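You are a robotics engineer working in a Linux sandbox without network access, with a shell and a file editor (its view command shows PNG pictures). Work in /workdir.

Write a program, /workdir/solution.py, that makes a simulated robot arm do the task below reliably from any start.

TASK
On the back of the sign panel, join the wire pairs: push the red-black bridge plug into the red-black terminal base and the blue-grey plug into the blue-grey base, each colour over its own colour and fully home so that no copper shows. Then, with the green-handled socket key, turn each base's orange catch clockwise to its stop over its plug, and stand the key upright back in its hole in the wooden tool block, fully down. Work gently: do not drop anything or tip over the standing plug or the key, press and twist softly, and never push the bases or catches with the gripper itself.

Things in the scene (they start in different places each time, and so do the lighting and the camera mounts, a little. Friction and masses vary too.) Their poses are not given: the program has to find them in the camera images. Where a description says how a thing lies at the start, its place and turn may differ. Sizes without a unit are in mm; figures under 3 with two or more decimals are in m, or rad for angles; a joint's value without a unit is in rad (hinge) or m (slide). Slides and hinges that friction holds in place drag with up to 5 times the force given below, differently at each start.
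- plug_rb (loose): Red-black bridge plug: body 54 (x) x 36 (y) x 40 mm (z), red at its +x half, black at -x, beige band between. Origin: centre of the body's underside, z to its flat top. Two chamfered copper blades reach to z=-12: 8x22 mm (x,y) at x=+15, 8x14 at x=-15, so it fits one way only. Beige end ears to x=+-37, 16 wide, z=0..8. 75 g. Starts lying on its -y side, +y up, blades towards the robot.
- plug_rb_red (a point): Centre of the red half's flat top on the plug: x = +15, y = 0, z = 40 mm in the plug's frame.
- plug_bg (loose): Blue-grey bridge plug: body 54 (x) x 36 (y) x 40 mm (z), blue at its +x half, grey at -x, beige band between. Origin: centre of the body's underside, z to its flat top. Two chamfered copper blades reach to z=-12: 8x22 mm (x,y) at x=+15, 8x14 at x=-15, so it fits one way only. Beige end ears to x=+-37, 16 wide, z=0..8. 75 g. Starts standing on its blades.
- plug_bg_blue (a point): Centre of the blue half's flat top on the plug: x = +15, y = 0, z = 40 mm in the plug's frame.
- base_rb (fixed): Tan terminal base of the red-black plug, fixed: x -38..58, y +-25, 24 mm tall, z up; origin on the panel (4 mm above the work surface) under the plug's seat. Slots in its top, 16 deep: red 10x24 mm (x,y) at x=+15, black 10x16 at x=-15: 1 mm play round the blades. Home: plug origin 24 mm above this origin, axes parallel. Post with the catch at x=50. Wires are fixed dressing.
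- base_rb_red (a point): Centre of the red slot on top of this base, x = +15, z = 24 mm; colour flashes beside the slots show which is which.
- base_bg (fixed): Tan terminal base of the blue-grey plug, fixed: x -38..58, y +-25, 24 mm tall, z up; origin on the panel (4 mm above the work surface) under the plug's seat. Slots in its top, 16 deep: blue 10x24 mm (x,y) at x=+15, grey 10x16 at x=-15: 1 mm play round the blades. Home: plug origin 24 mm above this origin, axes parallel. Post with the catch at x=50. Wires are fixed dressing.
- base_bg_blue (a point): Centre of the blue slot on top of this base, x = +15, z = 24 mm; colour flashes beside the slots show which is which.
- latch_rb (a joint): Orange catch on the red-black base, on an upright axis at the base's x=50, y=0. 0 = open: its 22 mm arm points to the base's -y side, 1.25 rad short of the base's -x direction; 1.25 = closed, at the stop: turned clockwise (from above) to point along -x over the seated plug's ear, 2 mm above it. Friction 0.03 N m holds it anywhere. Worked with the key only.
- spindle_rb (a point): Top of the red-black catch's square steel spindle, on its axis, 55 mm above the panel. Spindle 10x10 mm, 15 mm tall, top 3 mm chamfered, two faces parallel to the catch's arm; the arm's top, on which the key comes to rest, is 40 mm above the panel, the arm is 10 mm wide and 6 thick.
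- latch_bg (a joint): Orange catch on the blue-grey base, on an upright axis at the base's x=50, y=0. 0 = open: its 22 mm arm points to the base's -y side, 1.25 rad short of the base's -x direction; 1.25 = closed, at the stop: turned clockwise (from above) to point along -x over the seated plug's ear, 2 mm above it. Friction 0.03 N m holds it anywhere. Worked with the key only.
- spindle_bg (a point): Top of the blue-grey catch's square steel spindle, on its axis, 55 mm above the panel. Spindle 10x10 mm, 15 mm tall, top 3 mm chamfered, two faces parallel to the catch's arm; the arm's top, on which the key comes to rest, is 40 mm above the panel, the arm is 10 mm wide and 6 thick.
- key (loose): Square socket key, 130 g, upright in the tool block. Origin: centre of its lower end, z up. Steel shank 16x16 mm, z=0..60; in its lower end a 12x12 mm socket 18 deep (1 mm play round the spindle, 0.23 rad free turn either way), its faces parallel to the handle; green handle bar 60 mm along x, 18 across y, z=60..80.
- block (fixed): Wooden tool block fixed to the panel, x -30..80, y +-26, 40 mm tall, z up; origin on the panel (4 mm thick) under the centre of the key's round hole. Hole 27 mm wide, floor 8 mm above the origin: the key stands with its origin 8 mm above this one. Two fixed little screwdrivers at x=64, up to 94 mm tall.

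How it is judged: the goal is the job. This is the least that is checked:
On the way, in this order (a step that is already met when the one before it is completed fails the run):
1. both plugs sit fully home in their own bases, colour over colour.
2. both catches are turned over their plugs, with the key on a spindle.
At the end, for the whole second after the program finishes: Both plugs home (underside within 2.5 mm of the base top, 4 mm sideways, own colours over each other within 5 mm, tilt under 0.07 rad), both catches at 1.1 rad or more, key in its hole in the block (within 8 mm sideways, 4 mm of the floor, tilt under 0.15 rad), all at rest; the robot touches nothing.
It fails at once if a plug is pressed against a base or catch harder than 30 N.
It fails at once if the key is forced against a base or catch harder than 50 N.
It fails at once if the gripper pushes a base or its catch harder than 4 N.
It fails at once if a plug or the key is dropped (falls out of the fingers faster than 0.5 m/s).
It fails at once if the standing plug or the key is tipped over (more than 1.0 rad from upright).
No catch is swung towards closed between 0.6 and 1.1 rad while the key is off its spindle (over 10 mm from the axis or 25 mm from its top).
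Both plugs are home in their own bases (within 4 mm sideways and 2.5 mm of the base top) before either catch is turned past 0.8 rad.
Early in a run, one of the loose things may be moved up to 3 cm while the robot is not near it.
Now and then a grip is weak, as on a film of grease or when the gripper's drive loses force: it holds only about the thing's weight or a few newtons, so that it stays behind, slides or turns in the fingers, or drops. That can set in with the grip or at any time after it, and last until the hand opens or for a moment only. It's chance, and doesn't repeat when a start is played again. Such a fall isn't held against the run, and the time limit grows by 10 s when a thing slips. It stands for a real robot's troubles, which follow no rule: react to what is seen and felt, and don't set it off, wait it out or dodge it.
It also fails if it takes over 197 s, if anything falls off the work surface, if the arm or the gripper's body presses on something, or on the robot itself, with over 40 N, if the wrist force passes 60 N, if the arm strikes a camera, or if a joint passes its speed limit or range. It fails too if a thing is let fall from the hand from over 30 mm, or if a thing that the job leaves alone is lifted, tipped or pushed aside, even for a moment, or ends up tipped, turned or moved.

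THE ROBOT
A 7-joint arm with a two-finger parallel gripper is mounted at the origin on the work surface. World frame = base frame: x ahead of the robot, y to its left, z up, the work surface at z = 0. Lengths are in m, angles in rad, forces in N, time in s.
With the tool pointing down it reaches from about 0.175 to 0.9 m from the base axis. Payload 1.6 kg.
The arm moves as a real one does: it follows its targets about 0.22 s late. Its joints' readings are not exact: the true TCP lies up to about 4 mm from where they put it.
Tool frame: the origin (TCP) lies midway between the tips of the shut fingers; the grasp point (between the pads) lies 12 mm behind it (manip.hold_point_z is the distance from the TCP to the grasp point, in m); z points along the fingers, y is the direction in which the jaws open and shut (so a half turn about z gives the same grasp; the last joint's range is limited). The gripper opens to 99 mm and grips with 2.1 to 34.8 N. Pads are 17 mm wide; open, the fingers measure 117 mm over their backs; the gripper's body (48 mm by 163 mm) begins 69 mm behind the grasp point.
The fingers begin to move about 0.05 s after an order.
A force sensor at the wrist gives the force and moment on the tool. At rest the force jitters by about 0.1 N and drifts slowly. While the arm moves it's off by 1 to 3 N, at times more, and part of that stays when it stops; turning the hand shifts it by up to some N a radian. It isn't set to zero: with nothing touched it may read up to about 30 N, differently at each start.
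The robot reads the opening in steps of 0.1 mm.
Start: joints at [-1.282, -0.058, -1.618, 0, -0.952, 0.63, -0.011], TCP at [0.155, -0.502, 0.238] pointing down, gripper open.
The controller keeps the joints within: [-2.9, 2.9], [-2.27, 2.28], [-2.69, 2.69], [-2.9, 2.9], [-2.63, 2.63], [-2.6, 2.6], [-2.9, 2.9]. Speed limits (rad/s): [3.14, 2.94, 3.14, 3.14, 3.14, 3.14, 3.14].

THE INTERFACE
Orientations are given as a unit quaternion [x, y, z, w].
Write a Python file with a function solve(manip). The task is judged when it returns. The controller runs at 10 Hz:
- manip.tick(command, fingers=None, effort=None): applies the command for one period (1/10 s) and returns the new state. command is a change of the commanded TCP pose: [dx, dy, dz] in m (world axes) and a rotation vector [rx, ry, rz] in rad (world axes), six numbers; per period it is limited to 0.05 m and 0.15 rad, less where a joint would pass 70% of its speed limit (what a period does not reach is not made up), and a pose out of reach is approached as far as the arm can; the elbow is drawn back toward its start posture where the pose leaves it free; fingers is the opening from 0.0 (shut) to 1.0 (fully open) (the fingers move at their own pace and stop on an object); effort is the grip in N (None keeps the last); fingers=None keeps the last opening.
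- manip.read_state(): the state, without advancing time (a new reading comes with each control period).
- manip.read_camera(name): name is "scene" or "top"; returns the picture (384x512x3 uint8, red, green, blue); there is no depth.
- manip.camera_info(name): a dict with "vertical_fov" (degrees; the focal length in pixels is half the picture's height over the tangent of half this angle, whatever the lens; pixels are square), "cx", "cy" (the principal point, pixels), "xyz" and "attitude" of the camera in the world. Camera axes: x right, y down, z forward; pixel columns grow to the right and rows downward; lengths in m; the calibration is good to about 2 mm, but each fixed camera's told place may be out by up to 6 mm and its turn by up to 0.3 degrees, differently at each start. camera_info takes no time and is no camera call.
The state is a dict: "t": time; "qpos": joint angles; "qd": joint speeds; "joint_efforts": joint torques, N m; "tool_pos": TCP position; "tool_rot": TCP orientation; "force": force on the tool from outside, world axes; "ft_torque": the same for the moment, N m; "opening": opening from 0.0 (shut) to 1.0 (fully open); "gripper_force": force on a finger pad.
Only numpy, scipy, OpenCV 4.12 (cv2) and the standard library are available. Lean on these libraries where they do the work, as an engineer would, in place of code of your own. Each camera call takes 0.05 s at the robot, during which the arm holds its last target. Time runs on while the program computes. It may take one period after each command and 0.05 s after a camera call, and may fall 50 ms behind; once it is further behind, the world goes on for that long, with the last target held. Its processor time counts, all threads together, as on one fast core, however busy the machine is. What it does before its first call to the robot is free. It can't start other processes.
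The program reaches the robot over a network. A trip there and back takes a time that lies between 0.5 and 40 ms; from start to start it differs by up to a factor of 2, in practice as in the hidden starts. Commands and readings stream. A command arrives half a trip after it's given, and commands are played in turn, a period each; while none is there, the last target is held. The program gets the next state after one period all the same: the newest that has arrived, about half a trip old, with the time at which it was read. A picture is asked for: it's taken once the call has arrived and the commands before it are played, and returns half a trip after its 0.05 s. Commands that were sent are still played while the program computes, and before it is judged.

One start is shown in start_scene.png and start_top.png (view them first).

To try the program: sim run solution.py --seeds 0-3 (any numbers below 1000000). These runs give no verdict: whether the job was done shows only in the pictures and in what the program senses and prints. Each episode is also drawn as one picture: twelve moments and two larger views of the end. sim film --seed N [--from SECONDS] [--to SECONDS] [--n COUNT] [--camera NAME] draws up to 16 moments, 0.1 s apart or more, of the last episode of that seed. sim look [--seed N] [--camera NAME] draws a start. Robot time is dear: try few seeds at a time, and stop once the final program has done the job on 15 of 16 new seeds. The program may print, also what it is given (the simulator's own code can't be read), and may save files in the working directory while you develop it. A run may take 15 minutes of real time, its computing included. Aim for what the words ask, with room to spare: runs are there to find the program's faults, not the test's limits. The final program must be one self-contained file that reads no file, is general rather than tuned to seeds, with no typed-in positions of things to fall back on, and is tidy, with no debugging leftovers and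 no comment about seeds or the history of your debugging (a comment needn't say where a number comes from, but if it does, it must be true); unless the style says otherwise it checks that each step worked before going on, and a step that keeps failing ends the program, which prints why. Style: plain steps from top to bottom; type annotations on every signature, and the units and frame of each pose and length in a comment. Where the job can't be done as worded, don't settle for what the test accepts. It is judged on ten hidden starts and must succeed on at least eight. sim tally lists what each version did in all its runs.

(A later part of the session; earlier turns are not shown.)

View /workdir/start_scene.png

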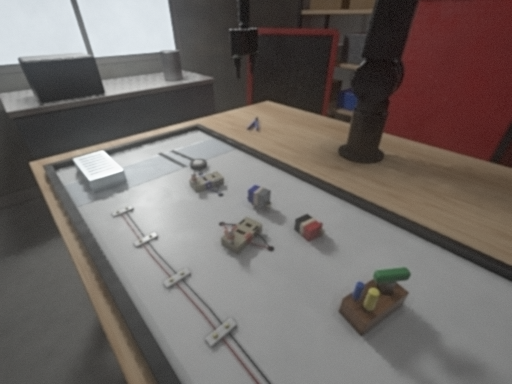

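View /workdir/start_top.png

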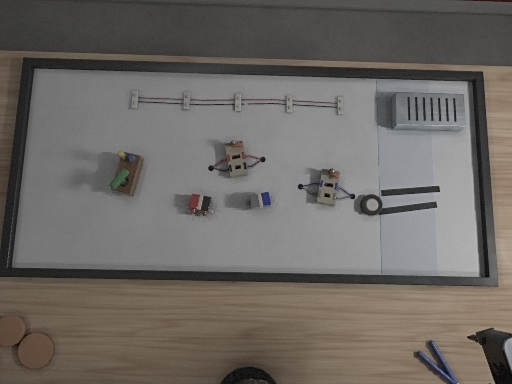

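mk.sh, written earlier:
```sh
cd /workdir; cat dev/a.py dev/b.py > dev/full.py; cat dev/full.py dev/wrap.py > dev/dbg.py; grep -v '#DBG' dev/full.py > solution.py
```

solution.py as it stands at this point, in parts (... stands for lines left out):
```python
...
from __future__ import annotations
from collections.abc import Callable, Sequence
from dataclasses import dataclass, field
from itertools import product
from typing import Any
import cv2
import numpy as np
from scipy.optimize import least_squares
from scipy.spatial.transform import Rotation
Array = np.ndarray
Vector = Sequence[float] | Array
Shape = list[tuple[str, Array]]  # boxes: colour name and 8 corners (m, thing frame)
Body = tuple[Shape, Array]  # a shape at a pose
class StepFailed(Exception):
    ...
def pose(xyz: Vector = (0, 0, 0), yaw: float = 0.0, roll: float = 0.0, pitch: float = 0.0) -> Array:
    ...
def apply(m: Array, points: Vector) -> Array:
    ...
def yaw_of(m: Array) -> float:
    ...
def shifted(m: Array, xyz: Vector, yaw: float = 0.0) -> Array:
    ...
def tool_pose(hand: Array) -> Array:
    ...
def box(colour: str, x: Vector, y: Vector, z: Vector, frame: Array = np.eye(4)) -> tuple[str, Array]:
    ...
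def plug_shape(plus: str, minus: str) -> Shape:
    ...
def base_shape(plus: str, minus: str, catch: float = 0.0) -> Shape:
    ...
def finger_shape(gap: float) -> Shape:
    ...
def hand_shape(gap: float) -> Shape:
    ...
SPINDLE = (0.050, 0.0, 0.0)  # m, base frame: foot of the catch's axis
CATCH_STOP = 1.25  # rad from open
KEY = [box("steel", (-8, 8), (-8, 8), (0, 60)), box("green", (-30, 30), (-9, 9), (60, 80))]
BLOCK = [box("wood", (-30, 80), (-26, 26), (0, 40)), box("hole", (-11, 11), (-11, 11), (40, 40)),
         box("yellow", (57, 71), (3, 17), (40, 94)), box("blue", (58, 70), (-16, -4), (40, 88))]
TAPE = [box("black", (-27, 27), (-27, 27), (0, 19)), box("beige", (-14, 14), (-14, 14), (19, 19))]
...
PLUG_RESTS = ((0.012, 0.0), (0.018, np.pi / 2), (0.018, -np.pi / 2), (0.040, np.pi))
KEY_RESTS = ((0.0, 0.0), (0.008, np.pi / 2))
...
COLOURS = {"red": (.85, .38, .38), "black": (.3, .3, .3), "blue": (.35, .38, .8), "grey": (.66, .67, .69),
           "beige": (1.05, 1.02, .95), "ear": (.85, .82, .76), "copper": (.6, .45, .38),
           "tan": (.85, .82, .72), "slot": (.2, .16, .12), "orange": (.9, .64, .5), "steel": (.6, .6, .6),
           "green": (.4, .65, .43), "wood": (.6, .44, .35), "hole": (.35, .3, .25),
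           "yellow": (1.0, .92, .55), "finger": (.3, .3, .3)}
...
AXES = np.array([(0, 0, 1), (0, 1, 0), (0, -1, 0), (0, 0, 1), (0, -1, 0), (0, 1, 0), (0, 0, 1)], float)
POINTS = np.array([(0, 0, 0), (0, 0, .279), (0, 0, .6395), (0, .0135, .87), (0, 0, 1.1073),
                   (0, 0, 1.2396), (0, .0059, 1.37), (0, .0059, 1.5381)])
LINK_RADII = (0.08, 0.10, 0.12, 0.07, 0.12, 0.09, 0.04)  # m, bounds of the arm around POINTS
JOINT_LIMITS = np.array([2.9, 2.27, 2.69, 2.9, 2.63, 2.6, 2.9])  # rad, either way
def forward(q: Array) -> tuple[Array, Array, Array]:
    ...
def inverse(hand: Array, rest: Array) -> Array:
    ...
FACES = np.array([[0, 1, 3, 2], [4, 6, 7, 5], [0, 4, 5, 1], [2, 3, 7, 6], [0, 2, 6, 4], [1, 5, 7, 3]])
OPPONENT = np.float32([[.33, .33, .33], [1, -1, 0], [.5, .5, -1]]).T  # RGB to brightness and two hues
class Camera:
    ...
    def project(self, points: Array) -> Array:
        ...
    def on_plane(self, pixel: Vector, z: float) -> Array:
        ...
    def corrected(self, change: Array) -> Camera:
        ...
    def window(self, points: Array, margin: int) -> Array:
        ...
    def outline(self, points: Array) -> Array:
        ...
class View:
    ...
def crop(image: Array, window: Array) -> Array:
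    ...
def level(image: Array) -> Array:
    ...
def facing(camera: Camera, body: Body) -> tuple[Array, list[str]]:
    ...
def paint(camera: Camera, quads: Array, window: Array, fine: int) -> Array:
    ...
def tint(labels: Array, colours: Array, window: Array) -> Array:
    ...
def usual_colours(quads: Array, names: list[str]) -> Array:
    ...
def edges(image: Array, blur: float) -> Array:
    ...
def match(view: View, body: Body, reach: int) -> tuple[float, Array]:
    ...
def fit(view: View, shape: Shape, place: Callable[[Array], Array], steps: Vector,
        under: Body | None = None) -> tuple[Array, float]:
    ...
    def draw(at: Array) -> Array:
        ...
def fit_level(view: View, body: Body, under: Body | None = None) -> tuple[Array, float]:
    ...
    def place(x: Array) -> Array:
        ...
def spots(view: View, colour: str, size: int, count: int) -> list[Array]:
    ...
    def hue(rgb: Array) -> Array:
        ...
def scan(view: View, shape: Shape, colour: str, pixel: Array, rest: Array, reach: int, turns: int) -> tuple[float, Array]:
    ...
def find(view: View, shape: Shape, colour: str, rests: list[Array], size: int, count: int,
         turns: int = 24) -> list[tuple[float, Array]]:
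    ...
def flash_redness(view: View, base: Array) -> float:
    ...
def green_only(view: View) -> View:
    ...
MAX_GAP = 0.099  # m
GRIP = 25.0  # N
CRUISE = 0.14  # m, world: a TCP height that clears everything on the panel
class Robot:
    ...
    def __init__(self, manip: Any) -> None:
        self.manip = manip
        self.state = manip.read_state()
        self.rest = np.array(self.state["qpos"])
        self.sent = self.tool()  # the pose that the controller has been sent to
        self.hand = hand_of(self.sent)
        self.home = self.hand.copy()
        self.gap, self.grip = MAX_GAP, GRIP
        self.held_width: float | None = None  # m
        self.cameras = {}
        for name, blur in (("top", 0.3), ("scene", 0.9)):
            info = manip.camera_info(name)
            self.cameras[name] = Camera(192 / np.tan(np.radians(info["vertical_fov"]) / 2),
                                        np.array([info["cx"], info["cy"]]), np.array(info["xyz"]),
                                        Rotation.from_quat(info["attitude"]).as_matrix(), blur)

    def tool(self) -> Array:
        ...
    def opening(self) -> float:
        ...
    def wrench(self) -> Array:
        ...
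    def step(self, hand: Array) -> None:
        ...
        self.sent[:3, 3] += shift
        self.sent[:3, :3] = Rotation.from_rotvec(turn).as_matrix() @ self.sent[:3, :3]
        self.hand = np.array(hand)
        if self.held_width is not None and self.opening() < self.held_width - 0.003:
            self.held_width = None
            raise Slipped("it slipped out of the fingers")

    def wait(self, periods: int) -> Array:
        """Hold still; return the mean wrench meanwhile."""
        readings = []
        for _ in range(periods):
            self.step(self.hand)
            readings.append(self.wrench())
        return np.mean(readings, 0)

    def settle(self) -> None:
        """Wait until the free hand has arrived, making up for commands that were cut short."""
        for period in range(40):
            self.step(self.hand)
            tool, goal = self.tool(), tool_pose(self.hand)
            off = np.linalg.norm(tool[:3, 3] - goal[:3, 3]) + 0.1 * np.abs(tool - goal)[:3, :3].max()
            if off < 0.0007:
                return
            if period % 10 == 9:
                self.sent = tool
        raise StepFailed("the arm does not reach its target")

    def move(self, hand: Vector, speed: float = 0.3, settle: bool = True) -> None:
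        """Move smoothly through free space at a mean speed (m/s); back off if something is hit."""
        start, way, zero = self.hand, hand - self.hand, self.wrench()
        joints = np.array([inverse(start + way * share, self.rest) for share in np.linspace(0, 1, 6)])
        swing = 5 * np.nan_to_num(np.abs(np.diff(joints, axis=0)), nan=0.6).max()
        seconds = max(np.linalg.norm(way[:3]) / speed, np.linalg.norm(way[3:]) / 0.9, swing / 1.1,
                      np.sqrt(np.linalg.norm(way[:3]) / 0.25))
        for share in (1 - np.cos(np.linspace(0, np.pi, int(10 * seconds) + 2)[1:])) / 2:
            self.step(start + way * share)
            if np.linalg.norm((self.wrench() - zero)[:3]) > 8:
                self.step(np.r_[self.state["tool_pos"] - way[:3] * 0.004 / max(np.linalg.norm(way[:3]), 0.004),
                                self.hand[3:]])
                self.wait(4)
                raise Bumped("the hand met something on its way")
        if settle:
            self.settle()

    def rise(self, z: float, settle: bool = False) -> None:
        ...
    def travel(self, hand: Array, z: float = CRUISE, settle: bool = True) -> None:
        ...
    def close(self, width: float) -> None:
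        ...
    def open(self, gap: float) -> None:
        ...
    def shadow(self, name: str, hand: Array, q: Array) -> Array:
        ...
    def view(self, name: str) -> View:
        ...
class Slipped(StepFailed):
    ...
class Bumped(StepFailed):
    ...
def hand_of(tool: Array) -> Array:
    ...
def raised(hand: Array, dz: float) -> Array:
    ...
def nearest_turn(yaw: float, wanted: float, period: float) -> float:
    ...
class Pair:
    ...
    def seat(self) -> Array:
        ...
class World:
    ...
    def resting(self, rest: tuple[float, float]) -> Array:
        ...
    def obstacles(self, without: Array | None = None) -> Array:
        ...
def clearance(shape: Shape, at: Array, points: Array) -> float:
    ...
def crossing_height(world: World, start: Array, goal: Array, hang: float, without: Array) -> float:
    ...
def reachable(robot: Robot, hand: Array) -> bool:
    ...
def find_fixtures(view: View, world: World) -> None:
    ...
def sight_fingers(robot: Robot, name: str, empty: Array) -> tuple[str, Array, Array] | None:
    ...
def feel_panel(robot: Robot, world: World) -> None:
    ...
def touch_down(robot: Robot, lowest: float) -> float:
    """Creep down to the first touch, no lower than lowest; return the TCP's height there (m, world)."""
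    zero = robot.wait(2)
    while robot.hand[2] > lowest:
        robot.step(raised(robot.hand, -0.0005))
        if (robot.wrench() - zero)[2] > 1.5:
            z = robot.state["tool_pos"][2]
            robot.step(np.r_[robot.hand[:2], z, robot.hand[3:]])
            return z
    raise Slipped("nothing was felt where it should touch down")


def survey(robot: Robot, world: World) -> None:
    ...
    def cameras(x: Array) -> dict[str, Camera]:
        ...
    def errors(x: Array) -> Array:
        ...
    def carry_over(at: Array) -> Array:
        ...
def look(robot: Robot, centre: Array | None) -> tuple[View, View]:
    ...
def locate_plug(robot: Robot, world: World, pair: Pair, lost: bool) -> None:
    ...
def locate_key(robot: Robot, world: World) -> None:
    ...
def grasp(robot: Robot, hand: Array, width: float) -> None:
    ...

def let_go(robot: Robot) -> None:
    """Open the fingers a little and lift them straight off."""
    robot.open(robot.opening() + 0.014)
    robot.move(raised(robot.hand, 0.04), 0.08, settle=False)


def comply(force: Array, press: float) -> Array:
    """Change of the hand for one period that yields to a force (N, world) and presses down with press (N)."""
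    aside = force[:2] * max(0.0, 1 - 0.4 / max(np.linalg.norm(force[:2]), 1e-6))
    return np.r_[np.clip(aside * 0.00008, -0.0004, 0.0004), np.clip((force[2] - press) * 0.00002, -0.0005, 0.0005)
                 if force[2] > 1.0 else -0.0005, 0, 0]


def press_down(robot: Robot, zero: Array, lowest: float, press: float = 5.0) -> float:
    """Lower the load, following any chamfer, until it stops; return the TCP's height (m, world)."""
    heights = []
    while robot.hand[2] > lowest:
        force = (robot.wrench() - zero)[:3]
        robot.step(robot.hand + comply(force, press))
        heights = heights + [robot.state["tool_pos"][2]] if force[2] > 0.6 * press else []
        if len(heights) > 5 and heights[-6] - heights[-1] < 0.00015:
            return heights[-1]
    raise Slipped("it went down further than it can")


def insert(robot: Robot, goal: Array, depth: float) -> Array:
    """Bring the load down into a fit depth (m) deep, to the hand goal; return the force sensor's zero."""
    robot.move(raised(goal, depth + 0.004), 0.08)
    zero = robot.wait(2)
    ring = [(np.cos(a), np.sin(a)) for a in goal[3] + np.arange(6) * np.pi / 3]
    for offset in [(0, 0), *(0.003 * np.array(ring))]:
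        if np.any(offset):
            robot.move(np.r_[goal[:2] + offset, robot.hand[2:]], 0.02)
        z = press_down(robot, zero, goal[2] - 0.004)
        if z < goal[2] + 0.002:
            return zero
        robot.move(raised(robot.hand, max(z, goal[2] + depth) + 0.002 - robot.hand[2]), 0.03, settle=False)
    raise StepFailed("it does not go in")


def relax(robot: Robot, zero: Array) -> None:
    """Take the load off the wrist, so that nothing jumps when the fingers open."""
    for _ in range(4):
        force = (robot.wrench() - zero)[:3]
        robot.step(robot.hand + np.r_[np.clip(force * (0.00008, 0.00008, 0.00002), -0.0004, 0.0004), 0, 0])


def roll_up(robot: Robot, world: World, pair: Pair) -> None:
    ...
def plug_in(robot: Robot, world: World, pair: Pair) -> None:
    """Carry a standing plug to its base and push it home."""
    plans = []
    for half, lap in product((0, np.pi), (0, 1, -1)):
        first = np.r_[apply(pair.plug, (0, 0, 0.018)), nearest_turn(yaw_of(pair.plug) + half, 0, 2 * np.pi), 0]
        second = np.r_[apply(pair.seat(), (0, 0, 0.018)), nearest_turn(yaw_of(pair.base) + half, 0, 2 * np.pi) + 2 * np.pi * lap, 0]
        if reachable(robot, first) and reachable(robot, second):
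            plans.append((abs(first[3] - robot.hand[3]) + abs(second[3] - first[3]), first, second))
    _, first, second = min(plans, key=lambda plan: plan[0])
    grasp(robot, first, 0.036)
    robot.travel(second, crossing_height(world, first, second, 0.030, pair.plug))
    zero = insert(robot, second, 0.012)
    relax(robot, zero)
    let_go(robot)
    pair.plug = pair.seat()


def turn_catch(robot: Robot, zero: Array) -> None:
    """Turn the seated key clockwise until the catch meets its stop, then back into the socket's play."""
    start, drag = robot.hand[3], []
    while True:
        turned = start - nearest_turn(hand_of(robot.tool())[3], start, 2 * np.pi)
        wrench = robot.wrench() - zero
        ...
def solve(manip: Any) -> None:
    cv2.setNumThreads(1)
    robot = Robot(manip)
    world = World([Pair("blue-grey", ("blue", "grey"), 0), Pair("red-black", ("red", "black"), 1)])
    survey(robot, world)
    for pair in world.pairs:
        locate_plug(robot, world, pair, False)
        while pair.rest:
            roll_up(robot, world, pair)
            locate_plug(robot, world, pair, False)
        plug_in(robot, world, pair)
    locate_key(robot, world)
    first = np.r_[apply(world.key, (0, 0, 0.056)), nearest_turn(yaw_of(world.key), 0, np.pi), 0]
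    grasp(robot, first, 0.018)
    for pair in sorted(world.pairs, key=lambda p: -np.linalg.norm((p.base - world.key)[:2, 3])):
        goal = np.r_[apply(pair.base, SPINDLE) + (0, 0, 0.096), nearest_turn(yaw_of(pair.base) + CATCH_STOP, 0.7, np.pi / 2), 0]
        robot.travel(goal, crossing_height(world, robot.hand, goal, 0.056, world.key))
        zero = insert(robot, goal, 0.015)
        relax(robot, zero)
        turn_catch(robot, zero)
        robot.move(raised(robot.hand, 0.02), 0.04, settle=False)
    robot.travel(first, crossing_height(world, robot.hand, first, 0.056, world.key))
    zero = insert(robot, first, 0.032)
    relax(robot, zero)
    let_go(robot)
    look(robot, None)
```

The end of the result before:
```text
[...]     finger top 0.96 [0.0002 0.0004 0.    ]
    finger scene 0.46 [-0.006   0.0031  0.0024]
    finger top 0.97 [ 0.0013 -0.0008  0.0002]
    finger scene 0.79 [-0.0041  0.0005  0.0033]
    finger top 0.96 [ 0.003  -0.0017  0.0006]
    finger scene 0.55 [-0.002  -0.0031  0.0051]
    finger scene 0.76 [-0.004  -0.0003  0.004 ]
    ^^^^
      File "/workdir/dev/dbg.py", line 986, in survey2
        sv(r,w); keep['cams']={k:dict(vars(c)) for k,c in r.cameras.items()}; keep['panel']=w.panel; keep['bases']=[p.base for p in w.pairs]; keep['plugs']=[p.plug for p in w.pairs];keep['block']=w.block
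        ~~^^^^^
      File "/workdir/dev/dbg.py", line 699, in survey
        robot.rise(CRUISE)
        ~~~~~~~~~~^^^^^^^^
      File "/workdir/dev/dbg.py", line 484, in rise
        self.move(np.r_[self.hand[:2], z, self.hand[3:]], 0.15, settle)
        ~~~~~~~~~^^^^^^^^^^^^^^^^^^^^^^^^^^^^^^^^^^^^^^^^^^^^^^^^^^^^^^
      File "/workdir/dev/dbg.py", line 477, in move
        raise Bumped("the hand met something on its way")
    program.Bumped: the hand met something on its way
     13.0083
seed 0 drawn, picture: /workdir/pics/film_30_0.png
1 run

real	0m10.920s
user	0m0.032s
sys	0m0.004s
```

```bash
cd /workdir; cat > dev/show.py <<'E'
import pickle,sys,numpy as np
np.set_printoptions(precision=2,suppress=True,linewidth=200)
log=pickle.load(open(f'data/run_{sys.argv[1]}.pkl','rb'))[0];a,b=map(float,sys.argv[2:4]);z=None
for l in log:
    if a<=l['t']<=b:
        w=np.r_[l['force'],l['ft_torque']*10];z=w if z is None else z
        print(f"{l['t']:.2f}",l['tool_pos']*1e3,l['cmd'][:3]*1e3,f"{l['cmd'][5]:.3f}",w-z,f"op {l['opening']*99:.1f} {l['f']*99:.0f} g {l['gripper_force']:.1f}")
E
python3 dev/show.py 122085 10.3 14; wc -l dev/a.py dev/b.py
```

```text
10.32 [420.77  39.96  13.75] [0. 0. 0.] 0.000 [0. 0. 0. 0. 0. 0.] op 40.0 40 g 0.0
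10.43 [420.77  39.96  13.31] [0. 0. 0.] 0.000 [ 0.1  -0.01  0.03  0.01  0.02  0.04] op 40.0 40 g 0.0
10.53 [420.51  39.94  12.82] [0. 0. 0.] 0.000 [-0.11 -0.01  0.02  0.03  0.03 -0.  ] op 40.0 40 g 0.0
10.62 [420.31  39.92  12.46] [0. 0. 0.] 0.000 [-0.03 -0.06  0.04  0.03  0.03  0.04] op 40.0 40 g 0.0
10.72 [420.21  39.92  12.26] [0. 0. 0.] 0.000 [-0.13 -0.16 -0.08  0.06  0.02 -0.02] op 40.0 40 g 0.0
10.82 [420.17  39.91  12.16] [0. 0. 0.] 0.000 [-0.14 -0.15 -0.05  0.03  0.01  0.06] op 40.0 40 g 0.0
10.93 [420.17  39.91  12.1 ] [ 0.   0.  -0.5] 0.000 [-0.14  0.04 -0.14  0.04  0.02 -0.03] op 40.0 40 g 0.0
11.03 [420.18  39.91  11.98] [ 0.   0.  -0.5] 0.000 [-0.11  0.03  0.17  0.08  0.06  0.04] op 40.0 40 g 0.0
11.12 [420.09  39.91  11.64] [ 0.   0.  -0.5] 0.000 [-0.26 -0.13 -0.07  0.01 -0.01 -0.01] op 40.0 40 g 0.0
11.22 [419.92  39.89  11.16] [ 0.   0.  -0.5] 0.000 [-0.06  0.12 -0.03 -0.03  0.05 -0.01] op 40.0 40 g 0.0
11.32 [419.91  39.89  10.65] [ 0.   0.  -0.5] 0.000 [-0.57 -0.05 -0.1  -0.02  0.03 -0.01] op 40.0 40 g 0.0
11.43 [419.94  39.89  10.17] [ 0.   0.  -0.5] 0.000 [-0.12 -0.3  -0.5   0.    0.05 -0.09] op 40.0 40 g 0.0
11.53 [419.96  39.9    9.68] [ 0.   0.  -0.5] 0.000 [-0.27 -0.1  -0.37 -0.01  0.03 -0.03] op 40.0 40 g 0.0
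11.62 [419.98  39.9    9.19] [ 0.   0.  -0.5] 0.000 [-0.34 -0.06  0.22  0.06 -0.02 -0.05] op 40.0 40 g 0.0
11.72 [419.99  39.9    8.7 ] [ 0.   0.  -0.5] 0.000 [-0.11 -0.12  0.24  0.05  0.04  0.02] op 40.0 40 g 0.0
11.82 [420.   39.9   8.2] [ 0.   0.  -0.5] 0.000 [-0.26 -0.03  0.16  0.06 -0.03 -0.  ] op 40.0 40 g 0.0
11.93 [420.   39.9   7.7] [ 0.   0.  -0.5] 0.000 [ 0.01 -0.21  0.01  0.03 -0.05  0.01] op 40.0 40 g 0.0
12.03 [420.   39.9   7.2] [ 0.   0.  -0.5] 0.000 [-0.07 -0.2  -0.35 -0.01 -0.07  0.04] op 40.0 40 g 0.0
12.12 [420.01  39.9    6.86] [ 0.   0.  -0.5] 0.000 [-1.09 -0.17  8.04  0.43  2.27  0.06] op 40.0 40 g 4.0
12.22 [420.02  39.9    6.84] [0.   0.   1.36] 0.000 [-2.29  0.12 10.81  0.37  3.95 -0.02] op 40.0 40 g 5.4
12.41 [420.01  39.9    6.86] [0.   0.   4.01] 0.000 [-1.94  0.03  8.39  0.35  3.19  0.07] op 40.0 40 g 4.3
12.51 [420.16  39.91   7.25] [ 0.    0.   11.56] 0.000 [ 0.25  0.68 -0.6   0.03 -0.32  0.  ] op 40.0 40 g 0.0
12.61 [418.67  39.79  10.6 ] [  0.16  -0.09 -19.18] 0.000 [-0.99  1.08 -0.2   0.04  0.26  0.05] op 40.0 40 g 0.0
12.71 [421.06  39.98  13.77] [0. 0. 0.] 0.000 [-0.31 -0.5   0.59  0.05 -0.    0.06] op 40.0 40 g 0.0
12.81 [421.55  39.98   9.72] [0. 0. 0.] 0.000 [-0.21  0.52 -0.03  0.07 -0.14  0.04] op 40.0 40 g 0.0
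12.91 [420.44  39.85   6.69] [0. 0. 0.] 0.000 [-5.95  0.09 35.65  1.24 10.79 -0.2 ] op 40.0 40 g 18.1
13.01 [420.45  39.85   6.7 ] [0. 0. 0.] 0.000 [-6.38  0.04 33.08  1.33 12.18 -0.22] op 40.0 40 g 16.5
  379 dev/a.py
  590 dev/b.py
  969 total
```

```bash
cd /workdir; python3 - <<'E'
s=open('dev/b.py').read()
a=s.index("            if np.linalg.norm((self.wrench() - zero)[:3]) > 8:");b=s.index("                raise Bumped")
s=s[:a]+'''            force = (self.wrench() - self.zero)[:3]
            if np.linalg.norm(force) > limit:
                self.step(np.r_[self.state["tool_pos"] + 0.002 * force / np.linalg.norm(force), self.hand[3:]])
                self.wait(4)
'''+s[b:]
s=s.replace("start, way, zero = self.hand, hand - self.hand, self.wrench()","start, way = self.hand, hand - self.hand\n        limit = 7 + np.linalg.norm((self.wrench() - self.zero)[:3])")
s=s.replace("        self.cameras = {}\n","        self.zero = self.wrench()  # what the force sensor reads with nothing touched\n        self.cameras = {}\n")
s=s.replace('''    def wait(self, periods: int) -> Array:
        """Hold still; return the mean wrench meanwhile."""
        readings = []
        for _ in range(periods):
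            self.step(self.hand)
            readings.append(self.wrench())
        return np.mean(readings, 0)
''','''    def wait(self, periods: int) -> Array:
        """Hold still; return the mean wrench meanwhile."""
        readings = []
        for _ in range(periods):
            self.step(self.hand)
            readings.append(self.wrench())
        return np.mean(readings, 0)

    def tare(self) -> None:
        """Zero the force sensor; the hand must be still and touch nothing."""
        self.zero = self.wait(3)

    def load(self) -> Array:
        """Force (N) and moment (N m) from what the hand touches, world axes."""
        return self.wrench() - self.zero
''')
s=s.replace("(self.wrench() - self.zero)","self.load()").replace("(robot.wrench() - zero)","robot.load()").replace("robot.wrench() - zero","robot.load()").replace("zero = robot.wait(2)","robot.tare()")
s=s.replace("robot.step(raised(robot.hand, -0.0005))\n        if robot.load()[2] > 1.5","robot.step(raised(robot.hand, -0.0004))\n        if robot.load()[2] > 1.5").replace("robot.step(np.r_[robot.hand[:2], z, robot.hand[3:]])\n","robot.step(np.r_[robot.hand[:2], z + 0.0001, robot.hand[3:]])\n            robot.wait(2)\n")
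a=s.index("def comply");b=s.index("def insert")
s=s[:a]+'''def yield_to(force: Array) -> Array:
    """Sideways shift (m, world x and y) for one period that gives way to a force (N, world)."""
    aside = force[:2] * max(0.0, 1 - 0.4 / max(np.linalg.norm(force[:2]), 1e-6))
    return np.clip(aside * 0.00008, -0.0004, 0.0004)


def press_down(robot: Robot, lowest: float, press: float = 6.0) -> float:
    """Lower the load, following any chamfer, until it stops; return the TCP's height (m, world).

    The target stays a short lead below the hand as read, which bounds the force of the stiff arm.
    """
    heights, lead = [], 0.0012
    while robot.hand[2] > lowest:
        force, z = robot.load()[:3], robot.state["tool_pos"][2]
        if force[2] > 1.2 and lead > 0.001:
            lead = 0.0003
        lead = np.clip(lead + 0.00002 * (press - force[2]), 0.0001, 0.0012 if force[2] < 1.2 else 0.001)
        robot.step(np.r_[robot.hand[:2] + yield_to(force), z - lead, robot.hand[3:]])
        heights = heights + [z] if force[2] > 0.5 * press else []
        if len(heights) > 5 and heights[-6] - z < 0.00012:
            return z
    raise Slipped("it went down further than it can")


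'''+s[b:]
s=s.replace("press_down(robot, zero,","press_down(robot,").replace("return zero","return").replace("zero = insert","insert").replace(", zero)",")").replace(", zero: Array)",")").replace("    robot.wait(2)\n    let_go","    let_go")
open('dev/b.py','w').write(s)
E
sh dev/mk.sh; time sim run dev/dbg.py --seeds 0
```

```text
seed 0: ran (32.26 s, 2.32 s of it while the program computed)
  peaks (forces smoothed over 0.04 s; joint_speed as a share of its limit): {'wrist_N': 11.27, 'joint_speed': 0.52}
  printed:
    TAG 122085
    finger top 0.96 [0.0002 0.0005 0.    ]
    finger scene 0.48 [-0.006   0.0033  0.0022]
    finger top 0.97 [ 0.0013 -0.0008  0.0002]
    finger scene 0.77 [-0.0044  0.0005  0.0036]
    finger top 0.96 [ 0.0031 -0.0017  0.0006]
    finger scene 0.55 [-0.0021 -0.0032  0.0052]
    finger scene 0.78 [-0.0039 -0.0002  0.0039]
    tie 0.5514733974911806 [-0.01073664 -0.00596295] 0.013011904018549209
    tie 0.5270186282326648 [-0.01042046 -0.00549943] 0.0373044496060469
    calib 0.006866020293024999 [ 1.   0.1  0.  -0.  -0.3  0.9 -0.5  1.5 -0.1  1.1 -0.5 -1.   1.4 -1.
     -0.7  0.   0.9 -0.2 -0.   1.4  1.6  0.5 -0.6 -0.1 -0.2  0.1]
    surveyed 14.3833
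    rest 0 0.78 0.69 0.72 [ 0.4409 -0.133   0.0189] 1.381
    rest 1 0.73 0.62 0.29 [ 0.4214 -0.1306  0.0249] 1.376
    rest 2 0.7 0.64 0.37 [ 0.4609 -0.1383  0.0249] 1.374
    rest 3 0.54 0.66 0.05 [ 0.4418 -0.1341  0.0469] 1.392
    plans [(np.float64(1.3813531847346967), np.float64(0.1666633178683828))]
    Traceback (most recent call last):
      File "/workdir/dev/dbg.py", line 1004, in solve
        try: _solve(m)
             ~~~~~~^^^
      File "/workdir/dev/dbg.py", line 969, in solve
        plug_in(robot, world, pair)
        ~~~~~~~^^^^^^^^^^^^^^^^^^^^
      File "/workdir/dev/dbg.py", line 932, in plug_in
        insert(robot, second, 0.012)
        ~~~~~~^^^^^^^^^^^^^^^^^^^^^^
      File "/workdir/dev/dbg.py", line 856, in insert
        z = press_down(robot, goal[2] - 0.004)
      File "/workdir/dev/dbg.py", line 845, in press_down
        raise Slipped("it went down further than it can")
    program.Slipped: it went down further than it can
     30.9333
seed 0 drawn, picture: /workdir/pics/film_31_0.png
1 run

real	0m23.756s
user	0m0.026s
sys	0m0.011s
```

```bash
cd /workdir; python3 dev/show.py 122085 18.5 31
```

```text
18.53 [ 440.47 -132.8    97.55] [ 0.    0.   -4.23] 0.000 [0. 0. 0. 0. 0. 0.] op 52.0 52 g 0.0
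18.63 [ 439.87 -132.69   86.24] [ 0.    0.   -1.21] 0.000 [ 0.38  0.99 -1.73  0.03  0.09 -0.03] op 52.0 52 g 0.0
18.73 [ 440.07 -132.81   80.09] [ 0.    0.   -3.47] 0.000 [ 0.77  0.19 -0.48  0.03  0.17 -0.02] op 52.0 52 g 0.0
18.83 [ 440.99 -133.13   77.12] [ 0.    0.   -5.32] 0.000 [ 0.62  1.18 -0.58  0.01  0.07 -0.01] op 52.0 52 g 0.0
18.93 [ 441.59 -133.34   73.84] [ 0.    0.   -6.53] 0.000 [ 1.24  0.58 -1.14 -0.02  0.05  0.01] op 52.0 52 g 0.0
19.03 [ 441.55 -133.34   68.79] [ 0.    0.   -6.95] 0.000 [ 0.38  0.16 -0.48  0.03  0.07  0.01] op 52.0 52 g 0.0
19.13 [ 441.23 -133.24   62.4 ] [ 0.    0.   -6.53] 0.000 [ 0.11 -0.77 -0.47  0.06  0.15 -0.02] op 52.0 52 g 0.0
19.23 [ 440.95 -133.13   55.58] [ 0.    0.   -5.32] 0.000 [-0.29  0.51 -0.33  0.02  0.12 -0.01] op 52.0 52 g 0.0
19.33 [ 440.75 -133.07   49.15] [ 0.    0.   -3.47] 0.000 [ 0.26 -0.49 -1.94 -0.04  0.18  0.01] op 52.0 52 g 0.0
19.43 [ 440.64 -133.03   43.81] [ 0.    0.   -1.21] 0.000 [ 0.52  0.36 -0.84  0.01  0.1   0.02] op 52.0 52 g 0.0
19.53 [ 440.59 -133.02   40.11] [0. 0. 0.] 0.000 [ 0.49 -0.07 -0.91  0.01  0.03 -0.02] op 52.0 52 g 0.0
19.63 [ 440.71 -133.06   38.24] [0. 0. 0.] 0.000 [ 0.81  0.63 -0.72  0.1   0.1   0.02] op 52.0 52 g 0.0
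19.73 [ 440.96 -133.14   37.65] [0. 0. 0.] 0.000 [ 0.77  0.18 -0.38 -0.01  0.07  0.01] op 52.0 52 g 0.0
19.83 [ 441.11 -133.19   37.47] [0. 0. 0.] 0.000 [ 0.78  0.16 -0.69  0.03  0.06  0.  ] op 52.0 52 g 0.0
19.93 [ 441.1  -133.18   37.32] [0. 0. 0.] 0.000 [ 0.8   0.28 -0.75 -0.02  0.12  0.01] op 52.0 52 g 0.0
20.03 [ 441.03 -133.16   37.16] [0. 0. 0.] 0.000 [ 0.92  0.08 -0.63  0.04  0.06 -0.04] op 50.1 28 g 0.0
20.13 [ 440.99 -133.15   37.05] [0. 0. 0.] 0.000 [0.7  0.22 0.82 0.12 0.35 0.04] op 35.9 28 g 5.0
20.23 [ 440.99 -133.15   37.06] [0. 0. 0.] 0.000 [ 0.82  0.23  0.82  0.21  0.4  -0.01] op 35.9 28 g 5.0
20.33 [ 440.99 -133.14   37.05] [0. 0. 0.] 0.000 [0.76 0.41 0.51 0.31 0.39 0.03] op 35.9 28 g 18.2
20.43 [ 440.99 -133.15   37.01] [0. 0. 0.] 0.000 [0.83 0.18 0.81 0.11 0.52 0.07] op 35.9 28 g 15.4
20.53 [ 440.99 -133.15   36.99] [0. 0. 0.] 0.000 [0.91 0.33 0.75 0.12 0.53 0.11] op 35.9 28 g 15.4
20.63 [ 440.99 -133.15   36.98] [0.   0.   5.36] 0.000 [0.82 0.14 0.66 0.17 0.47 0.11] op 35.9 28 g 15.4
20.73 [ 440.72 -133.06   37.34] [ 0.    0.   14.64] 0.000 [ 0.61  0.28 -2.28 -0.01 -0.14 -0.02] op 35.9 28 g 15.4
20.83 [ 439.11 -132.55   41.96] [ 0.  0. 20.] 0.000 [ 0.26  0.11 -1.69  0.06  0.21 -0.03] op 35.9 28 g 15.4
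20.93 [ 439.69 -132.73   54.42] [ 0.  0. 20.] 0.000 [ 0.15 -0.84 -2.52  0.03  0.13 -0.08] op 35.9 28 g 15.4
21.03 [ 441.22 -133.22   72.47] [ 0.    0.   14.64] 0.000 [-0.19  0.18 -1.77  0.05  0.1   0.01] op 35.9 28 g 15.4
21.13 [ 442.43 -133.59   91.1 ] [0.   0.   5.36] 0.000 [ 1.26  1.67 -0.58  0.06  0.13 -0.03] op 35.9 28 g 15.4
21.23 [ 442.89 -133.74  105.32] [1.46 0.23 0.  ] -0.015 [ 2.6  -0.31 -0.9   0.02  0.21  0.02] op 35.9 28 g 15.4
21.33 [ 442.64 -133.66  112.59] [4.31 0.68 0.  ] -0.045 [ 1.49  0.33 -0.98  0.09  0.23  0.03] op 35.9 28 g 15.4
21.43 [ 443.12 -133.35  114.95] [6.94 1.09 0.  ] -0.072 [ 0.41  0.31 -1.22  0.15  0.3   0.02] op 35.9 28 g 15.4
21.53 [ 445.75 -132.47  115.76] [9.23 1.45 0.  ] -0.096 [-0.89  0.77 -0.98  0.18  0.39 -0.  ] op 35.9 28 g 15.4
21.63 [ 451.6  -131.5   116.21] [11.05  1.73  0.  ] -0.115 [ 0.8   0.67 -1.34  0.25  0.18  0.  ] op 35.9 28 g 15.4
21.73 [ 459.8  -130.25  116.43] [12.31  1.93  0.  ] -0.128 [ 0.75  0.62 -0.99  0.5   0.   -0.05] op 35.9 28 g 15.4
21.83 [ 469.88 -128.7   116.48] [12.96  2.03  0.  ] -0.135 [ 2.84  1.07 -0.96  0.68 -0.12 -0.13] op 35.9 28 g 15.4
21.93 [ 481.37 -126.93  116.43] [12.96  2.03  0.  ] -0.135 [ 1.05  0.67  1.54  0.89 -0.36 -0.17] op 35.9 28 g 15.4
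22.03 [ 493.7  -125.03  116.33] [12.31  1.93  0.  ] -0.128 [-0.5   0.92 -0.35  1.09 -0.59 -0.24] op 35.9 28 g 15.4
22.13 [ 506.26 -123.07  116.2 ] [11.05  1.73  0.  ] -0.115 [ 0.64  0.04 -1.14  1.21 -0.9  -0.39] op 35.9 28 g 15.4
22.23 [ 518.41 -121.16  116.03] [9.23 1.45 0.  ] -0.096 [-0.5  -0.39  0.04  1.34 -1.25 -0.56] op 35.9 28 g 15.4
22.33 [ 529.53 -119.39  115.84] [6.94 1.09 0.  ] -0.072 [ 2.2   1.95 -0.75  1.46 -1.59 -0.62] op 35.9 28 g 15.4
22.43 [ 539.08 -117.87  115.65] [4.31 0.68 0.  ] -0.045 [ 0.45  1.9  -1.28  1.5  -1.84 -0.78] op 35.9 28 g 15.4
22.53 [ 546.56 -116.66  115.48] [1.46 0.23 0.  ] -0.015 [ 0.64  1.26 -1.29  1.47 -1.98 -0.87] op 35.9 28 g 15.4
22.63 [ 551.61 -115.83  115.34] [0. 0. 0.] 0.000 [-0.47  0.05 -1.11  1.55 -2.18 -0.95] op 35.9 28 g 15.4
22.73 [ 554.3  -115.36  115.32] [0. 0. 0.] 0.000 [ 0.11  1.   -0.53  1.54 -2.12 -0.89] op 35.9 28 g 15.4
22.83 [ 555.67 -115.11  115.8 ] [0. 0. 0.] 0.000 [ 1.12  1.42 -1.57  1.61 -2.11 -0.94] op 35.9 28 g 15.4
22.93 [ 556.49 -114.97  116.47] [0. 0. 0.] 0.000 [ 0.2   1.62 -1.17  1.53 -2.12 -0.98] op 35.9 28 g 15.4
23.03 [ 556.94 -114.88  116.84] [0. 0. 0.] 0.000 [ 0.27  0.94 -1.23  1.44 -2.06 -0.94] op 35.9 28 g 15.4
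23.13 [ 557.16 -114.82  117.04] [ 0.    0.   -2.57] 0.000 [ 0.65  0.82 -1.15  1.48 -2.07 -1.01] op 35.9 28 g 15.4
23.23 [ 557.36 -114.8   116.73] [ 0.    0.   -7.21] 0.000 [ 0.18  1.   -1.09  1.5  -1.89 -0.95] op 35.9 28 g 15.4
23.33 [ 558.34 -114.97  114.59] [  0.     0.   -10.43] 0.000 [ 0.65  1.29 -0.75  1.46 -2.11 -0.95] op 35.9 28 g 15.4
23.43 [ 558.26 -114.94  108.35] [  0.     0.   -11.57] 0.000 [ 0.67  1.17 -0.1   1.56 -2.05 -0.94] op 35.9 28 g 15.4
23.53 [ 557.74 -114.82   98.83] [  0.     0.   -10.43] 0.000 [ 0.99  2.13 -2.31  1.53 -2.12 -0.92] op 35.9 28 g 15.4
23.63 [ 557.27 -114.77   88.06] [ 0.    0.   -7.21] 0.000 [ 1.46  1.54 -1.87  1.46 -2.03 -0.99] op 35.9 28 g 15.4
23.73 [ 556.92 -114.71   78.11] [ 0.    0.   -2.57] 0.000 [ 0.47  0.83 -0.99  1.42 -2.07 -0.94] op 35.9 28 g 15.4
23.83 [ 556.72 -114.68   70.84] [0. 0. 0.] 0.000 [ 1.63  0.98 -1.43  1.51 -2.12 -1.01] op 35.9 28 g 15.4
23.93 [ 556.9  -114.73   67.15] [0. 0. 0.] 0.000 [ 1.08  0.68 -1.81  1.64 -2.13 -0.95] op 35.9 28 g 15.4
24.03 [ 557.39 -114.85   66.11] [0. 0. 0.] 0.000 [ 0.27  0.88 -1.66  1.52 -2.13 -0.93] op 35.9 28 g 15.4
24.13 [ 557.73 -114.94   65.92] [0. 0. 0.] 0.000 [ 0.74  1.   -1.41  1.53 -2.11 -1.01] op 35.9 28 g 15.4
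24.23 [ 557.75 -114.94   65.7 ] [0. 0. 0.] 0.000 [ 0.81  0.99 -1.26  1.55 -2.15 -0.88] op 35.9 28 g 15.4
24.33 [ 557.65 -114.92   65.39] [0. 0. 0.] 0.000 [ 0.67  0.7  -1.16  1.47 -2.1  -0.91] op 35.9 28 g 15.4
24.43 [ 557.6  -114.91   65.17] [0. 0. 0.] 0.000 [ 0.8   0.73 -1.23  1.46 -2.12 -0.92] op 35.9 28 g 15.4
24.53 [ 557.59 -114.91   65.04] [0. 0. 0.] 0.000 [ 0.63  0.7  -1.17  1.53 -2.08 -0.95] op 35.9 28 g 15.4
24.63 [ 557.61 -114.91   64.98] [0. 0. 0.] 0.000 [ 0.6   0.98 -1.43  1.51 -2.09 -0.94] op 35.9 28 g 15.4
24.73 [ 557.63 -114.92   64.95] [0. 0. 0.] 0.000 [ 0.43  0.83 -1.2   1.53 -2.04 -0.92] op 35.9 28 g 15.4
24.83 [ 557.66 -114.92   64.92] [ 0.    0.   -1.12] 0.000 [ 0.51  1.07 -1.24  1.54 -2.04 -0.95] op 35.9 28 g 15.4
24.93 [ 557.72 -114.93   64.74] [ 0.    0.   -0.03] 0.000 [ 0.52  1.12 -1.25  1.48 -2.03 -1.03] op 35.9 28 g 15.4
25.03 [ 557.57 -114.9    64.24] [ 0.    0.   -0.17] 0.000 [ 0.79  0.98 -1.58  1.48 -2.09 -0.99] op 35.9 28 g 15.4
25.13 [ 557.44 -114.87   63.83] [ 0.    0.   -0.51] 0.000 [ 0.63  0.89 -1.36  1.57 -2.09 -0.92] op 35.9 28 g 15.4
25.23 [ 557.4  -114.87   63.56] [ 0.    0.   -0.41] 0.000 [ 0.87  0.51 -1.24  1.5  -2.05 -0.95] op 35.9 28 g 15.4
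25.33 [ 557.33 -114.85   63.2 ] [ 0.   -0.   -0.27] 0.000 [ 0.39  0.89 -1.39  1.56 -2.06 -0.99] op 35.9 28 g 15.4
25.43 [ 557.22 -114.83   62.8 ] [ 0.    0.   -0.35] 0.000 [ 0.62  1.01 -1.29  1.5  -2.06 -0.95] op 35.9 28 g 15.4
25.53 [ 557.13 -114.8    62.44] [ 0.    0.   -0.41] 0.000 [ 0.61  0.84 -1.18  1.54 -2.11 -1.  ] op 35.9 28 g 15.4
25.63 [ 557.17 -114.81   62.1 ] [ 0.    0.   -0.36] 0.000 [ 0.58  0.73 -1.19  1.49 -2.1  -0.99] op 35.9 28 g 15.4
25.73 [ 557.28 -114.84   61.75] [ 0.    0.   -0.34] 0.000 [ 0.29  0.96 -0.86  1.52 -2.06 -0.95] op 35.9 28 g 15.4
25.83 [ 557.32 -114.85   61.38] [ 0.    0.   -0.35] 0.000 [ 0.76  0.73 -0.98  1.5  -2.02 -0.92] op 35.9 28 g 15.4
25.93 [ 557.36 -114.86   61.04] [ 0.    0.   -0.36] 0.000 [ 0.72  0.71 -1.07  1.5  -2.09 -0.99] op 35.9 28 g 15.4
26.03 [ 557.38 -114.86   60.69] [ 0.    0.   -0.35] 0.000 [ 0.66  0.71 -0.92  1.55 -2.05 -0.93] op 35.9 28 g 15.4
26.13 [ 557.4  -114.86   60.34] [ 0.    0.   -0.35] 0.000 [ 0.63  0.82 -1.37  1.49 -2.08 -0.95] op 35.9 28 g 15.4
26.23 [ 557.4  -114.87   59.99] [ 0.    0.   -0.35] 0.000 [ 0.59  0.7  -1.18  1.48 -2.08 -0.95] op 35.9 28 g 15.4
26.33 [ 557.41 -114.87   59.64] [ 0.    0.   -0.35] 0.000 [ 0.77  0.71 -1.17  1.51 -2.05 -0.99] op 35.9 28 g 15.4
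26.43 [ 557.42 -114.87   59.29] [ 0.    0.   -0.35] 0.000 [ 0.63  0.62 -1.32  1.5  -2.1  -0.88] op 35.9 28 g 15.4
26.53 [ 557.41 -114.87   58.94] [ 0.    0.   -0.35] 0.000 [ 0.7   0.89 -1.35  1.49 -2.05 -0.98] op 35.9 28 g 15.4
26.63 [ 557.42 -114.87   58.59] [ 0.    0.   -0.35] 0.000 [ 0.47  1.07 -1.39  1.51 -2.05 -0.99] op 35.9 28 g 15.4
26.73 [ 557.42 -114.87   58.24] [ 0.    0.   -0.35] 0.000 [ 0.45  0.67 -1.3   1.41 -2.   -0.98] op 35.9 28 g 15.4
26.83 [ 557.42 -114.87   57.89] [ 0.    0.   -0.35] 0.000 [ 0.22  0.85 -1.24  1.51 -2.09 -0.97] op 35.9 28 g 15.4
26.93 [ 557.42 -114.87   57.54] [ 0.    0.   -0.35] 0.000 [ 0.69  0.95 -1.37  1.46 -2.06 -0.98] op 35.9 28 g 15.4
27.03 [ 557.42 -114.87   57.19] [ 0.    0.   -0.35] 0.000 [ 0.55  0.61 -0.95  1.46 -2.08 -0.95] op 35.9 28 g 15.4
27.13 [ 557.42 -114.87   56.84] [ 0.    0.   -0.35] 0.000 [ 0.7   0.8  -1.28  1.41 -2.12 -0.95] op 35.9 28 g 15.4
27.23 [ 557.42 -114.87   56.49] [ 0.    0.   -0.35] 0.000 [ 0.58  1.01 -1.53  1.49 -2.06 -0.95] op 35.9 28 g 15.4
27.33 [ 557.42 -114.87   56.14] [ 0.    0.   -0.35] 0.000 [ 0.73  1.09 -1.56  1.55 -2.06 -1.  ] op 35.9 28 g 15.4
27.43 [ 557.42 -114.87   55.79] [ 0.    0.   -0.35] 0.000 [ 0.78  0.85 -1.21  1.52 -2.16 -0.95] op 35.9 28 g 15.4
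27.53 [ 557.42 -114.87   55.44] [ 0.    0.   -0.35] 0.000 [ 0.84  0.97 -1.13  1.47 -2.09 -1.01] op 35.9 28 g 15.4
27.63 [ 557.42 -114.87   55.09] [ 0.    0.   -0.35] 0.000 [ 0.59  1.13 -1.04  1.59 -2.11 -0.95] op 35.9 28 g 15.4
27.73 [ 557.42 -114.87   54.74] [ 0.    0.   -0.35] 0.000 [ 0.58  0.96 -1.31  1.56 -2.04 -0.95] op 35.9 28 g 15.4
27.83 [ 557.42 -114.87   54.4 ] [ 0.    0.   -0.35] 0.000 [ 0.34  1.12 -1.31  1.55 -2.05 -0.98] op 35.9 28 g 15.4
27.93 [ 557.42 -114.87   54.04] [ 0.    0.   -0.35] 0.000 [ 0.3   0.64 -1.21  1.51 -2.04 -0.93] op 35.9 28 g 15.4
28.03 [ 557.42 -114.87   53.69] [ 0.    0.   -0.35] 0.000 [ 0.67  1.07 -0.91  1.5  -2.06 -0.98] op 35.9 28 g 15.4
28.13 [ 557.42 -114.87   53.35] [ 0.    0.   -0.35] 0.000 [ 0.52  1.18 -1.21  1.54 -2.07 -0.98] op 35.9 28 g 15.4
28.23 [ 557.42 -114.87   52.99] [ 0.    0.   -0.35] 0.000 [ 0.43  0.94 -1.46  1.49 -2.02 -0.96] op 35.9 28 g 15.4
28.33 [ 557.42 -114.87   52.64] [ 0.    0.   -0.35] 0.000 [ 0.58  1.17 -1.26  1.54 -2.07 -0.93] op 35.9 28 g 15.4
28.43 [ 557.42 -114.87   52.3 ] [ 0.    0.   -0.35] 0.000 [ 0.33  0.92 -1.25  1.52 -2.06 -0.97] op 35.9 28 g 15.4
28.53 [ 557.42 -114.87   51.95] [ 0.    0.   -0.35] 0.000 [ 0.61  0.87 -1.13  1.52 -2.11 -1.  ] op 35.9 28 g 15.4
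28.63 [ 557.42 -114.87   51.6 ] [ 0.    0.   -0.35] 0.000 [ 0.73  0.93 -1.3   1.49 -2.13 -0.97] op 35.9 28 g 15.4
28.73 [ 557.42 -114.87   51.25] [ 0.    0.   -0.35] 0.000 [ 0.65  1.13 -1.38  1.49 -2.16 -0.96] op 35.9 28 g 15.4
28.83 [ 557.42 -114.87   50.9 ] [ 0.    0.   -0.35] 0.000 [ 0.72  0.81 -1.4   1.64 -2.16 -0.9 ] op 35.9 28 g 15.4
28.93 [ 557.42 -114.87   50.55] [ 0.    0.   -0.35] 0.000 [ 0.77  1.12 -1.3   1.54 -2.07 -1.04] op 35.9 28 g 15.4
29.03 [ 557.42 -114.87   50.2 ] [ 0.    0.   -0.35] 0.000 [ 0.64  1.02 -1.18  1.57 -2.12 -0.96] op 35.9 28 g 15.4
29.13 [ 557.42 -114.87   49.85] [ 0.    0.   -0.35] 0.000 [ 0.74  0.86 -1.12  1.51 -2.1  -0.96] op 35.9 28 g 15.4
29.23 [ 557.42 -114.87   49.5 ] [ 0.    0.   -0.35] 0.000 [ 0.64  0.68 -1.47  1.52 -2.08 -0.94] op 35.9 28 g 15.4
29.33 [ 557.42 -114.87   49.15] [ 0.    0.   -0.35] 0.000 [ 0.65  0.86 -0.99  1.49 -2.13 -0.99] op 35.9 28 g 15.4
29.43 [ 557.46 -114.88   48.9 ] [ 0.    0.   -0.35] 0.000 [ 0.32  0.74  0.76  1.66 -1.64 -0.92] op 35.9 28 g 15.4
29.53 [ 557.52 -114.88   48.75] [0.   0.   0.57] 0.000 [ 0.18  1.73  0.29  2.61 -1.43 -0.9 ] op 35.9 28 g 15.4
29.63 [ 557.57 -114.87   48.55] [-0.02  0.04 -0.23] 0.000 [ 0.32  1.15  0.37  2.31 -1.66 -0.98] op 35.9 28 g 15.4
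29.73 [ 557.58 -114.87   48.53] [ 0.    0.   -0.29] 0.000 [ 0.47  1.13  0.73  2.13 -1.73 -0.94] op 35.9 28 g 15.4
29.83 [ 557.59 -114.87   48.44] [ 0.   0.  -0.1] 0.000 [ 0.46  1.22  0.5   2.24 -1.88 -0.94] op 35.9 28 g 15.4
29.93 [ 557.59 -114.87   48.24] [ 0.    0.   -0.17] 0.000 [ 0.68  1.22  0.59  2.07 -2.03 -0.94] op 35.9 28 g 15.4
30.03 [ 557.57 -114.87   48.04] [ 0.    0.   -0.29] 0.000 [ 0.59  0.81  0.6   1.7  -2.13 -0.95] op 35.9 28 g 15.4
30.13 [ 557.55 -114.87   47.83] [ 0.    0.   -0.28] 0.000 [ 0.45  0.69  0.64  1.46 -2.18 -1.01] op 35.9 28 g 15.4
30.23 [ 557.53 -114.87   47.58] [ 0.    0.   -0.29] 0.000 [ 0.67  0.51  0.49  1.15 -2.28 -0.93] op 35.9 28 g 15.4
30.33 [ 557.51 -114.87   47.3 ] [ 0.    0.   -0.28] 0.000 [ 0.61  0.6   0.84  1.13 -2.3  -0.96] op 35.9 28 g 15.4
30.43 [ 557.49 -114.87   47.01] [ 0.    0.   -0.28] 0.000 [ 0.81 -0.04  0.63  0.8  -2.25 -0.92] op 35.9 28 g 15.4
30.53 [ 557.46 -114.87   46.72] [ 0.01 -0.04 -0.29] 0.000 [ 0.9   0.27  0.94  0.71 -2.32 -0.88] op 35.9 28 g 15.4
30.63 [ 557.45 -114.87   46.44] [ 0.01 -0.02 -0.29] 0.000 [ 0.54 -0.    0.57  0.47 -2.29 -0.97] op 35.9 28 g 15.4
30.73 [ 557.44 -114.87   46.15] [-0.   -0.04 -0.28] 0.000 [ 0.63  0.29  0.81  0.36 -2.29 -0.91] op 35.9 28 g 15.4
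30.83 [ 557.45 -114.87   45.86] [ 0.   -0.01 -0.29] 0.000 [ 1.03  0.37  0.7   0.35 -2.26 -0.94] op 35.9 28 g 15.4
30.93 [ 557.45 -114.88   45.57] [ 0.02 -0.02 -0.29] 0.000 [ 0.78  0.1   0.89  0.36 -2.2  -0.96] op 35.9 28 g 15.4
```

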